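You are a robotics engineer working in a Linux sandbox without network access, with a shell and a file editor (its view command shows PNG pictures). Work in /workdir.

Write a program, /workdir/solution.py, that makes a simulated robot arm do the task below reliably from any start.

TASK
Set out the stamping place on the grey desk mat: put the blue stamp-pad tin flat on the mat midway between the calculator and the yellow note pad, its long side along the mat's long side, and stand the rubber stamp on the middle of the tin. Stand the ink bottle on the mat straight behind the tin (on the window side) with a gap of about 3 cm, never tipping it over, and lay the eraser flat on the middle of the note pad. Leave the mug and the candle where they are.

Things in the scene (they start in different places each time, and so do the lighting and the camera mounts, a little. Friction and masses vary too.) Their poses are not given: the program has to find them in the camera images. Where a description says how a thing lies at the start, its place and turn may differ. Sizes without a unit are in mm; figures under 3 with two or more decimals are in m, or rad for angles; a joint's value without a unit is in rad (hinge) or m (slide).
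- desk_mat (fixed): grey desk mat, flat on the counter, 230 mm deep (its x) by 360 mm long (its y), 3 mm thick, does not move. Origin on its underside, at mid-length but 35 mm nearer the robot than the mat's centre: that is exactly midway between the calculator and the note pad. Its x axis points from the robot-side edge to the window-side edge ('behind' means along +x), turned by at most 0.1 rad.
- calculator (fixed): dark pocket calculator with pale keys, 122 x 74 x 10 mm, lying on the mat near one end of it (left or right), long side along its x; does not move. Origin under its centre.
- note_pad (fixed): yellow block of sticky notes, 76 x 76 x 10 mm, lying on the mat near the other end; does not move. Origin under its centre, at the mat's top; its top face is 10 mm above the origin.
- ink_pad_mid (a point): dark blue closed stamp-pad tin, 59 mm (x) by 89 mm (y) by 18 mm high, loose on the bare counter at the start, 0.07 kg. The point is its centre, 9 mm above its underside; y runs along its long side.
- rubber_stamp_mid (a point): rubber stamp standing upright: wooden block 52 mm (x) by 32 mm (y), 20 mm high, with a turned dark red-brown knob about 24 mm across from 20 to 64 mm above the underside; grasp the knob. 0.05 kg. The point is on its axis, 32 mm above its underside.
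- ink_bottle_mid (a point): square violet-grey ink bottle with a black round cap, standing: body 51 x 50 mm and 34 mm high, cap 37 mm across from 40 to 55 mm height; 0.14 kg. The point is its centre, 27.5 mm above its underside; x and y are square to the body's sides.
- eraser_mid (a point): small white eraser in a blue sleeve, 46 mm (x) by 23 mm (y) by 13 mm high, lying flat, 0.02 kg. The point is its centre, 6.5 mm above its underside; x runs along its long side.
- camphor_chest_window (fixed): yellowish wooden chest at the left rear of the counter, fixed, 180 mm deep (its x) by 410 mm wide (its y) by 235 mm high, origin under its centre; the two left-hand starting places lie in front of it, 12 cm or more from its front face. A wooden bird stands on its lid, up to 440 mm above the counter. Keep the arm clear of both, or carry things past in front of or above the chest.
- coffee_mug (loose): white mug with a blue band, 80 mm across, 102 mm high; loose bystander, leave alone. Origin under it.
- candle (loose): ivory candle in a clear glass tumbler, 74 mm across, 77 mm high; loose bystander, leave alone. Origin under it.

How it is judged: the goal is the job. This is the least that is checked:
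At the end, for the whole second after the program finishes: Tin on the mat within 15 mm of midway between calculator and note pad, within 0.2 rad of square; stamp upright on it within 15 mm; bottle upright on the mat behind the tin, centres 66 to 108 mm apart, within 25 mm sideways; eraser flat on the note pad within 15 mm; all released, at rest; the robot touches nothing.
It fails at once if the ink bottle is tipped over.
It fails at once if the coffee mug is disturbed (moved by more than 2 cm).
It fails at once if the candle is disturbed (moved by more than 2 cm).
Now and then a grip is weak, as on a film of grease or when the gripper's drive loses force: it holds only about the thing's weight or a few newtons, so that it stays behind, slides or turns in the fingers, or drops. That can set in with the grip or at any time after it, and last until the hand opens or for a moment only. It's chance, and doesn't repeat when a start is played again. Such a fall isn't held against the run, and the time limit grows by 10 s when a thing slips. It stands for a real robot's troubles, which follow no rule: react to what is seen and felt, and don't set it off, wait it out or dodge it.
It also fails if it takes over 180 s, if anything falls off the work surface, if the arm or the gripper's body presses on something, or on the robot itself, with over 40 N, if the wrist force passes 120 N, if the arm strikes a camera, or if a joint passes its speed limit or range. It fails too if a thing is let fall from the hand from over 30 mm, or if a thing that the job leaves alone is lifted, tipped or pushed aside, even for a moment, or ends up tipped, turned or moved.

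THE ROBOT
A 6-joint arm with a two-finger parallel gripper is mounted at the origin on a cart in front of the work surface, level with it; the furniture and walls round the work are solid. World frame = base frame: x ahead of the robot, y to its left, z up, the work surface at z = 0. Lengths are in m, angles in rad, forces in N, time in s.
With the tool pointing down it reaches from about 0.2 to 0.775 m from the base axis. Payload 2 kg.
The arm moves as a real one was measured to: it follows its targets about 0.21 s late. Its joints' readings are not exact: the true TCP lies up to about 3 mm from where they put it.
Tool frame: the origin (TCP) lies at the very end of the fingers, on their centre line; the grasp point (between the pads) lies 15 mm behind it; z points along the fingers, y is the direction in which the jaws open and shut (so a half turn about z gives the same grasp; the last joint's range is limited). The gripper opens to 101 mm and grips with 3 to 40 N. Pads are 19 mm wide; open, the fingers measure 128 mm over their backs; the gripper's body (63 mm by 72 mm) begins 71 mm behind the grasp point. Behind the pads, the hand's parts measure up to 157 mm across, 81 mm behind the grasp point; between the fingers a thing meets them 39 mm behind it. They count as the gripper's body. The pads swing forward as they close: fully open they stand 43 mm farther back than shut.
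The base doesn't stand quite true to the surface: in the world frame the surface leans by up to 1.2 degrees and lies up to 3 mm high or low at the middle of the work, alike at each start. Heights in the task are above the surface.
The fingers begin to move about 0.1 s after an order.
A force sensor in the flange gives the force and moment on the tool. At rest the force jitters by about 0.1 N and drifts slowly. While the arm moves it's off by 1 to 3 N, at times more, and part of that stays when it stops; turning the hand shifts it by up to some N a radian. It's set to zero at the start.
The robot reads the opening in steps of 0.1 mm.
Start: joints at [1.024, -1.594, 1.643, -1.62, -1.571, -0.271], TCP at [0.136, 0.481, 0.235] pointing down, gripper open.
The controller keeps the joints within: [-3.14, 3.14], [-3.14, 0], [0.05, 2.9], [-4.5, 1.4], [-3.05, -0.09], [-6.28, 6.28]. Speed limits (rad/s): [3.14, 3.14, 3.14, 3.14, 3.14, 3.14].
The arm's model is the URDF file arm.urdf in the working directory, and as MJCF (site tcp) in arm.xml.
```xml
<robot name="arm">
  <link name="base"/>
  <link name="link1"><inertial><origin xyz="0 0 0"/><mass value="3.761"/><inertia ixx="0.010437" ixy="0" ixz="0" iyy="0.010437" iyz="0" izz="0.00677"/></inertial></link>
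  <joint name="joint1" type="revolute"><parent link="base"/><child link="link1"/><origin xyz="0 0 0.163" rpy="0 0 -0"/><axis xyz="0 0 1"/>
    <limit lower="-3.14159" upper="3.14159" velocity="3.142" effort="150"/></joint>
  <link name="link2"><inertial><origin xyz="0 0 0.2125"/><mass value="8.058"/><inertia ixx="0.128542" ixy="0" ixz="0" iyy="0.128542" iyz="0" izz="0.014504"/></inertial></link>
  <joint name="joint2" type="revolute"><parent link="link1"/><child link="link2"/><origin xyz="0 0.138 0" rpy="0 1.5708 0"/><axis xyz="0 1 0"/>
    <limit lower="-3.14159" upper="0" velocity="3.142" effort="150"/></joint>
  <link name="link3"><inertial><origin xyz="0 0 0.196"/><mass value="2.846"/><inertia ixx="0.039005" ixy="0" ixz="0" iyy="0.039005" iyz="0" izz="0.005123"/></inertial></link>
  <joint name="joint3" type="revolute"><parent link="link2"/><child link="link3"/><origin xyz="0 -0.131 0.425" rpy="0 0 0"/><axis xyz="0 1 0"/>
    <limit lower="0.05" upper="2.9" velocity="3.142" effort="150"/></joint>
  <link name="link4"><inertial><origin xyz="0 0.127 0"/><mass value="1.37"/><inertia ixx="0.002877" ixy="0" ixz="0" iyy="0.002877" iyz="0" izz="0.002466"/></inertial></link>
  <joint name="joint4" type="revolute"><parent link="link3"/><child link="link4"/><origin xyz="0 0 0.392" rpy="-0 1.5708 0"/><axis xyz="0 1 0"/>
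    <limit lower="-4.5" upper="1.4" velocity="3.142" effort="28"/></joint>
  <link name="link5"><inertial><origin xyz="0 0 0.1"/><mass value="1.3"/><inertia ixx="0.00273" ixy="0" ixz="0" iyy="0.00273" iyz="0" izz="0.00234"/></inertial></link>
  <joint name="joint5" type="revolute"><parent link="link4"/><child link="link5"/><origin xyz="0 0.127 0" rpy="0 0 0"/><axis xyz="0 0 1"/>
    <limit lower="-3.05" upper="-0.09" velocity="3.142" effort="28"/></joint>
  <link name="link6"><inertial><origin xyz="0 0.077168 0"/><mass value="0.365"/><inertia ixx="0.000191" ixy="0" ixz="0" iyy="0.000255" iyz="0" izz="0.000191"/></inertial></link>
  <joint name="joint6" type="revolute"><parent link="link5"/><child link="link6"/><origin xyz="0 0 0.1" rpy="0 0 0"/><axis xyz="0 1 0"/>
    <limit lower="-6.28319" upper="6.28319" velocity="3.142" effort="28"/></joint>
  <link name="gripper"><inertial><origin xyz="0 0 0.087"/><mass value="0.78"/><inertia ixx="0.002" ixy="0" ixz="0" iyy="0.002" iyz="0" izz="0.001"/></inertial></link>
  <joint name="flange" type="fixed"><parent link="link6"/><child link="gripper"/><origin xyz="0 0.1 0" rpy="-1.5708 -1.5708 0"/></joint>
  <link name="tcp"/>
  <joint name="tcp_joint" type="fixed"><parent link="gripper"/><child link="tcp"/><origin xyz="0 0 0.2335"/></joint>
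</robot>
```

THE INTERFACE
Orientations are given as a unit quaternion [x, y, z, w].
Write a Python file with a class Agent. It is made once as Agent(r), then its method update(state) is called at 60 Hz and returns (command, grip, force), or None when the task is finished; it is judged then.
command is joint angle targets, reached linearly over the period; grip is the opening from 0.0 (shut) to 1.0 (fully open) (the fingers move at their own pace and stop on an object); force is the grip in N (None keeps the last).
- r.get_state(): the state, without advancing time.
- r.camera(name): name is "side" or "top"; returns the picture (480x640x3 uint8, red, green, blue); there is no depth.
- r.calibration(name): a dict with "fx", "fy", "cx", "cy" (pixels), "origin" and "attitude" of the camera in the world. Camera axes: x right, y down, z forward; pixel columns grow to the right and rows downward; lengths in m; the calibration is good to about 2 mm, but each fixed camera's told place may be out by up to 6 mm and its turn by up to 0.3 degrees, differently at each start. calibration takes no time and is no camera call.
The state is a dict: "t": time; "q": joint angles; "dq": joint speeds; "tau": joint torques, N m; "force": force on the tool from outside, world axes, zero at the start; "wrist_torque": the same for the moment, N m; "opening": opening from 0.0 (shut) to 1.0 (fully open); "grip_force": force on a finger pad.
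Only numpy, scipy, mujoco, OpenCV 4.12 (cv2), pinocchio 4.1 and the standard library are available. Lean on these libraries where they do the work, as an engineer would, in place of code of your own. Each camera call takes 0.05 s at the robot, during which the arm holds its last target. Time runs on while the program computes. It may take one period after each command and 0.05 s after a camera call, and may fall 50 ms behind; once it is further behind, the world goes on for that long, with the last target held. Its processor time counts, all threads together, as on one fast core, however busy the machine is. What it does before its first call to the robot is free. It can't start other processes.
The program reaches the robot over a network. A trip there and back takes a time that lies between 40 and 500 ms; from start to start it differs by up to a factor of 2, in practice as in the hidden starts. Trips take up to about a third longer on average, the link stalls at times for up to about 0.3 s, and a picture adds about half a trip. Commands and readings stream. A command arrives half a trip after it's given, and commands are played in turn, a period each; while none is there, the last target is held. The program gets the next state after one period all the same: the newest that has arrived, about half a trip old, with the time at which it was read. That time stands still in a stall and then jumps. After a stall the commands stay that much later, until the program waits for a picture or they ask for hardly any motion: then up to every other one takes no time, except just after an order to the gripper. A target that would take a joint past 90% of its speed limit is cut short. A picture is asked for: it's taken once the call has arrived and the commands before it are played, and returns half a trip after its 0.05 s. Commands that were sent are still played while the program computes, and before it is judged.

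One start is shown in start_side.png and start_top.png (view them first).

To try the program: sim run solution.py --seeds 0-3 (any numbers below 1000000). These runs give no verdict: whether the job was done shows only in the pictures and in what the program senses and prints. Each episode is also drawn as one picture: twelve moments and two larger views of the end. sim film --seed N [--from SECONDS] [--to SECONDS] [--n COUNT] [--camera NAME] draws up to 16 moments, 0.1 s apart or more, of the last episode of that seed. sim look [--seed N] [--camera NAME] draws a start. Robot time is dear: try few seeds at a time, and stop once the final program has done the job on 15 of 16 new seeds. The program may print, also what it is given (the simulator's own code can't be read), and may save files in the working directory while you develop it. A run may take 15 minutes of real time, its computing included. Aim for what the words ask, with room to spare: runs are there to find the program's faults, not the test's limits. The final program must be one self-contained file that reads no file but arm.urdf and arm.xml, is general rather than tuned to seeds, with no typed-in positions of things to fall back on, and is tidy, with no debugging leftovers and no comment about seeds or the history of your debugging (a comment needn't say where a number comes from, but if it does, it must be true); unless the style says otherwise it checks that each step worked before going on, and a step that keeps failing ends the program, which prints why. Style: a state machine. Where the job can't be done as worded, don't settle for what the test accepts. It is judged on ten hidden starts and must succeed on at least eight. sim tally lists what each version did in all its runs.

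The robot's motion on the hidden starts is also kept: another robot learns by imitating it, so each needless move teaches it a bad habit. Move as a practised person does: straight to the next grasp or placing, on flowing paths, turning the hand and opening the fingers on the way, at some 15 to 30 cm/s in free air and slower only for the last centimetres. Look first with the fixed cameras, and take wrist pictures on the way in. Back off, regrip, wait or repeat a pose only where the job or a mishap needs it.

View /workdir/start_side.png

View /workdir/start_top.png

```bash
cd /workdir; ls -la; cat arm.xml; sim --help; sim run --help; sim look --help; sim film --help; nproc; python -V
```

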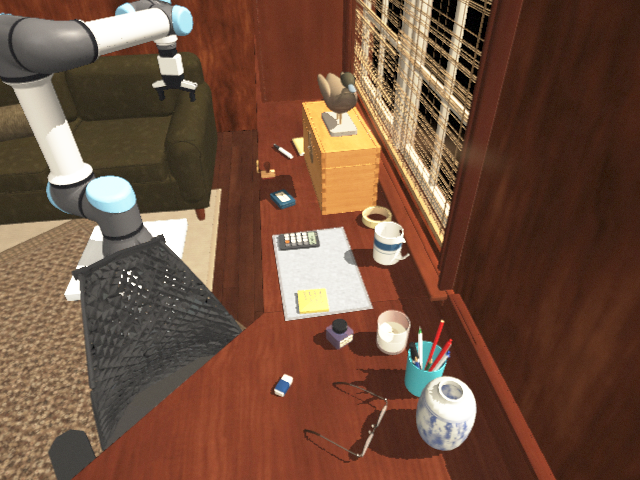

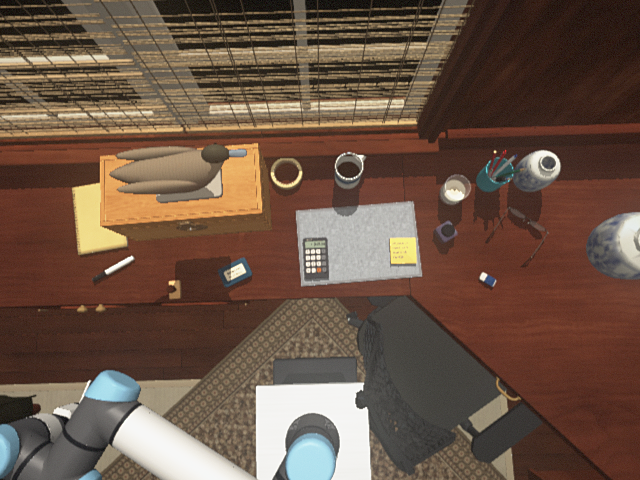

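```text
total 1068
drwxr-xr-x  3 agent agent   4096 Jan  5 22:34 .
drwxr-xr-x 23 root  root    4096 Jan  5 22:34 ..
-rw-r--r--  1 agent agent   2854 Jan  1  1970 arm.urdf
-rw-r--r--  1 agent agent   1909 Jan  1  1970 arm.xml
drwxr-xr-x  2 agent agent   4096 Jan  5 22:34 pics
-rw-r--r--  1 agent agent 533672 Jan  1  1970 start_side.png
-rw-r--r--  1 agent agent 532777 Jan  1  1970 start_top.png
<mujoco model="arm">
  <compiler angle="radian" eulerseq="XYZ"/>
  <worldbody>
    <body name="link1" pos="0 0 0.163" euler="0 0 -0">
      <joint name="joint1" axis="0 0 1" range="-3.14159 3.14159" armature="2.91"/>
      <inertial pos="0 0 0" mass="3.761" fullinertia="0.010437 0.010437 0.00677 0 0 0"/>
      <body name="link2" pos="0 0.138 0" euler="0 1.5708 0">
        <joint name="joint2" axis="0 1 0" range="-3.14159 0" armature="2.91"/>
        <inertial pos="0 0 0.2125" mass="8.058" fullinertia="0.128542 0.128542 0.014504 0 0 0"/>
        <body name="link3" pos="0 -0.131 0.425" euler="0 0 0">
          <joint name="joint3" axis="0 1 0" range="0.05 2.9" armature="2.58"/>
          <inertial pos="0 0 0.196" mass="2.846" fullinertia="0.039005 0.039005 0.005123 0 0 0"/>
          <body name="link4" pos="0 0 0.392" euler="-0 1.5708 0">
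            <joint name="joint4" axis="0 1 0" range="-4.5 1.4" armature="0.302"/>
            <inertial pos="0 0.127 0" mass="1.37" fullinertia="0.002877 0.002877 0.002466 0 0 0"/>
            <body name="link5" pos="0 0.127 0" euler="0 0 0">
              <joint name="joint5" axis="0 0 1" range="-3.05 -0.09" armature="0.297"/>
              <inertial pos="0 0 0.1" mass="1.3" fullinertia="0.00273 0.00273 0.00234 0 0 0"/>
              <body name="link6" pos="0 0 0.1" euler="0 0 0">
                <joint name="joint6" axis="0 1 0" range="-6.28319 6.28319" armature="0.292"/>
                <inertial pos="0 0.077168 0" mass="0.365" fullinertia="0.000191 0.000255 0.000191 0 0 0"/>
                <body name="gripper" pos="0 0.1 0" euler="-1.5708 -1.5708 0">
                  <inertial pos="0 0 0.087" mass="0.78" diaginertia="0.002 0.002 0.001"/>
                  <site name="tcp" pos="0 0 0.2335"/>
                </body>
              </body>
            </body>
          </body>
        </body>
      </body>
    </body>
  </worldbody>
</mujoco>usage: sim [-h] {run,look,film,tally} ...

positional arguments:
  {run,look,film,tally}

options:
  -h, --help            show this help message and exit
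usage: sim run [-h] [--seeds SEEDS] [--film] program

positional arguments:
  program

options:
  -h, --help     show this help message and exit
  --seeds SEEDS
  --film
usage: sim look [-h] [--seed SEED] [--camera CAMERA]

options:
  -h, --help       show this help message and exit
  --seed SEED
  --camera CAMERA
usage: sim film [-h] [--seed SEED] [--from START] [--to STOP] [--n N]
                [--camera CAMERA]

options:
  -h, --help       show this help message and exit
  --seed SEED
  --from START
  --to STOP
  --n N
  --camera CAMERA
4
Python 3.13.15
```

```bash
cd /workdir; time sim look --seed 1; sim look --seed 2 --camera top; ls -la pics; sim tally
```

```text
picture: /workdir/pics/look_1.png
picture: /workdir/pics/look_2.png
total 1060
drwxr-xr-x 2 agent agent   4096 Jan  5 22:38 .
drwxr-xr-x 3 agent agent   4096 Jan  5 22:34 ..
-rw-r--r-- 1 agent agent 532294 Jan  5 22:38 look_1.png
-rw-r--r-- 1 agent agent 542571 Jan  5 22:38 look_2.png
no runs yet

real	0m5.198s
user	0m0.028s
sys	0m0.025s
```

```bash
cd /workdir; mkdir -p data dev; cat > dev/capture.py <<'E'
import numpy as np, pickle, time, os
class Agent:
    def __init__(s, r):
        s.r=r
    def update(s, st):
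        d={'st':st}
        for n in ('top','side'):
            d[n]=s.r.camera(n); d[n+'_cal']=s.r.calibration(n); print(n,d[n+'_cal'], s.r.get_state()['t'])
        d['top2']=s.r.camera('top')
        k=len([f for f in os.listdir('/workdir/data') if f.startswith('cap')])
        print(k, st)
        pickle.dump(d,open('/workdir/data/cap_%d.pkl'%int(abs(d['top_cal']['origin'][0])*1e9%1e6),'wb'))
        print('file',int(abs(d['top_cal']['origin'][0])*1e9%1e6))
        return None
E
time sim run dev/capture.py --seeds 0-7; ls data pics
```

```text
seed 0: ran (2.24 s)
  peaks (forces smoothed over 0.04 s; joint_speed as a share of its limit): {'wrist_N': 0.02, 'joint_speed': 0.0}
  printed:
    top {'fx': 460.5245920559176, 'fy': 460.5245920559176, 'cx': 316.5804783135115, 'cy': 242.97842355425644, 'origin': array([ 0.35877463, -0.03862779,  1.34752057]), 'attitude': array([ 0.70551519, -0.70395523,  0.05608184, -0.0595834 ])} 0.2167
    side {'fx': 444.0273669435112, 'fy': 444.0273669435112, 'cx': 312.79940490333115, 'cy': 239.32061138215042, 'origin': array([ 0.43724582, -1.09195869,  0.84172174]), 'attitude': array([ 0.8934764 , -0.06296994,  0.01844878, -0.44429085])} 0.525
    2 {'t': 0.0, 'q': array([ 1.023696, -1.5939  ,  1.643412, -1.6203  , -1.5708  , -0.27132 ]), 'dq': array([ 0.00103132, -0.000621  , -0.00216204, -0.00072159, -0.00173773,
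           -0.00016052]), 'tau': array([-2.74207856e-02, -2.16316150e+01, -2.24961272e+01, -2.44510099e+00,
           -1.50548842e-02,  1.87734217e-02]), 'force': array([0., 0., 0.]), 'wrist_torque': array([-3.63879715e-05, -5.11990384e-04,  3.09708308e-04]), 'grip_force': 0.0, 'opening': 0.9998809523809523}
    file 774633
seed 1: ran (1.95 s)
  peaks (forces smoothed over 0.04 s; joint_speed as a share of its limit): {'wrist_N': 0.02, 'joint_speed': 0.0}
  printed:
    top {'fx': 460.5245920559176, 'fy': 460.5245920559176, 'cx': 316.5804783135115, 'cy': 242.97842355425644, 'origin': array([ 0.35853668, -0.04928688,  1.34296316]), 'attitude': array([-0.69854296,  0.71218166, -0.04859114,  0.04973839])} 0.1583
    side {'fx': 444.0273669435112, 'fy': 444.0273669435112, 'cx': 312.79940490333115, 'cy': 239.32061138215042, 'origin': array([ 0.45490088, -1.08712869,  0.86490325]), 'attitude': array([ 0.90115492, -0.05164836,  0.017556  , -0.43005122])} 0.3583
    0 {'t': 0.0, 'q': array([ 1.023696, -1.5939  ,  1.6434  , -1.6203  , -1.5708  , -0.271296]), 'dq': array([-3.87018502e-04,  3.78829337e-04, -1.85952820e-03,  4.66728759e-05,
            2.20906499e-03,  1.62909503e-03]), 'tau': array([-1.72811324e-02, -2.16929294e+01, -2.24729850e+01, -2.43815706e+00,
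            3.66145318e-02,  4.36127989e-02]), 'force': array([0., 0., 0.]), 'wrist_torque': array([0.00593426, 0.00395594, 0.00223609]), 'grip_force': 0.0, 'opening': 0.9998809523809523}
    file 536681
seed 2: ran (2.38 s)
  peaks (forces smoothed over 0.04 s; joint_speed as a share of its limit): {'wrist_N': 0.02, 'joint_speed': 0.0}
  printed:
    top {'fx': 460.5245920559176, 'fy': 460.5245920559176, 'cx': 316.5804783135115, 'cy': 242.97842355425644, 'origin': array([ 0.34489916, -0.05701257,  1.37182192]), 'attitude': array([-0.69409961,  0.71544731, -0.05196399,  0.0605031 ])} 0.275
    side {'fx': 444.0273669435112, 'fy': 444.0273669435112, 'cx': 312.79940490333115, 'cy': 239.32061138215042, 'origin': array([ 0.45996446, -1.09214693,  0.85993933]), 'attitude': array([ 0.89206582, -0.05701949,  0.01918181, -0.44788324])} 0.625
    1 {'t': 0.0, 'q': array([ 1.023708, -1.5939  ,  1.643412, -1.6203  , -1.5708  , -0.271296]), 'dq': array([-0.00064279, -0.00090173,  0.00119621,  0.00087205,  0.00121525,
           -0.00166866]), 'tau': array([-2.72528116e-02, -2.17341456e+01, -2.24979545e+01, -2.44603313e+00,
           -1.08121320e-02, -3.36112450e-02]), 'force': array([0., 0., 0.]), 'wrist_torque': array([-9.10976189e-05,  8.62118283e-04,  6.50117752e-04]), 'grip_force': 0.0, 'opening': 0.9998809523809523}
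    file 899156
seed 3: ran (2.33 s)
  peaks (forces smoothed over 0.04 s; joint_speed as a share of its limit): {'wrist_N': 0.02, 'joint_speed': 0.0}
  printed:
    top {'fx': 460.5245920559176, 'fy': 460.5245920559176, 'cx': 316.5804783135115, 'cy': 242.97842355425644, 'origin': array([ 0.36013344, -0.0574031 ,  1.36668816]), 'attitude': array([-0.70051735,  0.70985997, -0.04796029,  0.05544434])} 0.2417
    side {'fx': 444.0273669435112, 'fy': 444.0273669435112, 'cx': 312.79940490333115, 'cy': 239.32061138215042, 'origin': array([ 0.4369068 , -1.09458083,  0.85669112]), 'attitude': array([ 0.89638788, -0.04508082,  0.03290897, -0.43974252])} 0.5583
    3 {'t': 0.0, 'q': array([ 1.023708, -1.5939  ,  1.6434  , -1.6203  , -1.570788, -0.271296]), 'dq': array([-0.00098056,  0.00104205,  0.00011638,  0.00128033, -0.00043272,
           -0.001187  ]), 'tau': array([-6.63877468e-02, -2.18033930e+01, -2.25084885e+01, -2.39357519e+00,
            1.12524927e-02, -6.63520662e-03]), 'force': array([0., 0., 0.]), 'wrist_torque': array([-0.00467171,  0.00073172,  0.00356136]), 'grip_force': 0.0, 'opening': 0.9998809523809523}
    file 133440
seed 4: ran (1.98 s)
  peaks (forces smoothed over 0.04 s; joint_speed as a share of its limit): {'wrist_N': 0.02, 'joint_speed': 0.0}
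  printed:
    top {'fx': 460.5245920559176, 'fy': 460.5245920559176, 'cx': 316.5804783135115, 'cy': 242.97842355425644, 'origin': array([ 0.36071605, -0.05105638,  1.33954163]), 'attitude': array([-0.69301142,  0.71616941, -0.05827663,  0.0586547 ])} 0.1667
    side {'fx': 444.0273669435112, 'fy': 444.0273669435112, 'cx': 312.79940490333115, 'cy': 239.32061138215042, 'origin': array([ 0.44391984, -1.08586236,  0.86550863]), 'attitude': array([ 0.89728519, -0.0472026 ,  0.03036523, -0.43786888])} 0.4083
    4 {'t': 0.0, 'q': array([ 1.023708, -1.5939  ,  1.6434  , -1.620288, -1.5708  , -0.271296]), 'dq': array([-0.00021848,  0.00050296, -0.00069147, -0.00078348, -0.00097419,
            0.00032736]), 'tau': array([ -0.03540725, -21.77042484, -22.5086979 ,  -2.42749065,
            -0.05262845,  -0.02551689]), 'force': array([0., 0., 0.]), 'wrist_torque': array([ 0.00082873, -0.00154999,  0.0072532 ]), 'grip_force': 0.0, 'opening': 0.9998809523809523}
    file 716051
seed 5: ran (2.09 s)
  peaks (forces smoothed over 0.04 s; joint_speed as a share of its limit): {'wrist_N': 0.02, 'joint_speed': 0.0}
  printed:
    top {'fx': 460.5245920559176, 'fy': 460.5245920559176, 'cx': 316.5804783135115, 'cy': 242.97842355425644, 'origin': array([ 0.33522944, -0.05108123,  1.36963049]), 'attitude': array([-0.6973694 ,  0.71159733, -0.0588667 ,  0.06196664])} 0.1167
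    side {'fx': 444.0273669435112, 'fy': 444.0273669435112, 'cx': 312.79940490333115, 'cy': 239.32061138215042, 'origin': array([ 0.46581225, -1.09722393,  0.85067849]), 'attitude': array([ 0.89301591, -0.04740048,  0.01269439, -0.44734173])} 0.5083
    6 {'t': 0.0, 'q': array([ 1.023708, -1.5939  ,  1.6434  , -1.620312, -1.5708  , -0.271308]), 'dq': array([ 0.00056301,  0.00218189, -0.00110801, -0.00169858,  0.00060459,
           -0.00019277]), 'tau': array([-3.07822007e-02, -2.18561226e+01, -2.25555314e+01, -2.40593947e+00,
           -6.51780688e-02,  2.18389561e-02]), 'force': array([0., 0., 0.]), 'wrist_torque': array([-0.00698042, -0.00245509, -0.00059553]), 'grip_force': 0.0, 'opening': 0.9998809523809523}
    file 229443
seed 6: ran (2.09 s)
  peaks (forces smoothed over 0.04 s; joint_speed as a share of its limit): {'wrist_N': 0.02, 'joint_speed': 0.0}
  printed:
    top {'fx': 460.5245920559176, 'fy': 460.5245920559176, 'cx': 316.5804783135115, 'cy': 242.97842355425644, 'origin': array([ 0.34301207, -0.06981061,  1.37037373]), 'attitude': array([ 0.71301247, -0.6967953 ,  0.05153419, -0.05859828])} 0.175
    side {'fx': 444.0273669435112, 'fy': 444.0273669435112, 'cx': 312.79940490333115, 'cy': 239.32061138215042, 'origin': array([ 0.4401696 , -1.09718781,  0.86589638]), 'attitude': array([ 0.89510258, -0.05041915,  0.02598286, -0.44223769])} 0.4583
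    5 {'t': 0.0, 'q': array([ 1.023696, -1.5939  ,  1.6434  , -1.6203  , -1.570812, -0.271296]), 'dq': array([-1.10309819e-03,  1.78561253e-03,  4.30231440e-05, -9.45426421e-04,
           -6.84621519e-04,  4.80378234e-04]), 'tau': array([-4.99469676e-02, -2.17753600e+01, -2.25010482e+01, -2.38367247e+00,
            3.39370507e-02,  2.09784996e-02]), 'force': array([0., 0., 0.]), 'wrist_torque': array([ 0.00086338, -0.00467141,  0.00322111]), 'grip_force': 0.0, 'opening': 0.9998809523809523}
    file 12074
seed 7: ran (2.17 s)
  peaks (forces smoothed over 0.04 s; joint_speed as a share of its limit): {'wrist_N': 0.02, 'joint_speed': 0.0}
  printed:
    top {'fx': 460.5245920559176, 'fy': 460.5245920559176, 'cx': 316.5804783135115, 'cy': 242.97842355425644, 'origin': array([ 0.35984646, -0.04033862,  1.33974248]), 'attitude': array([-0.70013622,  0.71016171, -0.0587024 ,  0.04509598])} 0.2
    side {'fx': 444.0273669435112, 'fy': 444.0273669435112, 'cx': 312.79940490333115, 'cy': 239.32061138215042, 'origin': array([ 0.43902729, -1.11093398,  0.8358411 ]), 'attitude': array([ 0.89109028, -0.04082746,  0.02826518, -0.45110122])} 0.4917
    7 {'t': 0.0, 'q': array([ 1.023696, -1.5939  ,  1.6434  , -1.620312, -1.5708  , -0.271308]), 'dq': array([-8.12198303e-04,  9.47503719e-05,  2.92971056e-07,  3.16747277e-04,
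            1.67315862e-03, -1.34609791e-03]), 'tau': array([ -0.03662137, -21.72264217, -22.53894707,  -2.33908045,
            -0.04664002,  -0.06495573]), 'force': array([0., 0., 0.]), 'wrist_torque': array([ 0.0055049 , -0.00191878, -0.0050827 ]), 'grip_force': 0.0, 'opening': 0.9998809523809523}
    file 846457
8 run
data:
cap_12074.pkl
cap_133440.pkl
cap_229443.pkl
cap_536681.pkl
cap_716051.pkl
cap_774633.pkl
cap_846457.pkl
cap_899156.pkl

pics:
look_1.png
look_2.png

real	0m11.375s
user	0m0.029s
sys	0m0.005s
```

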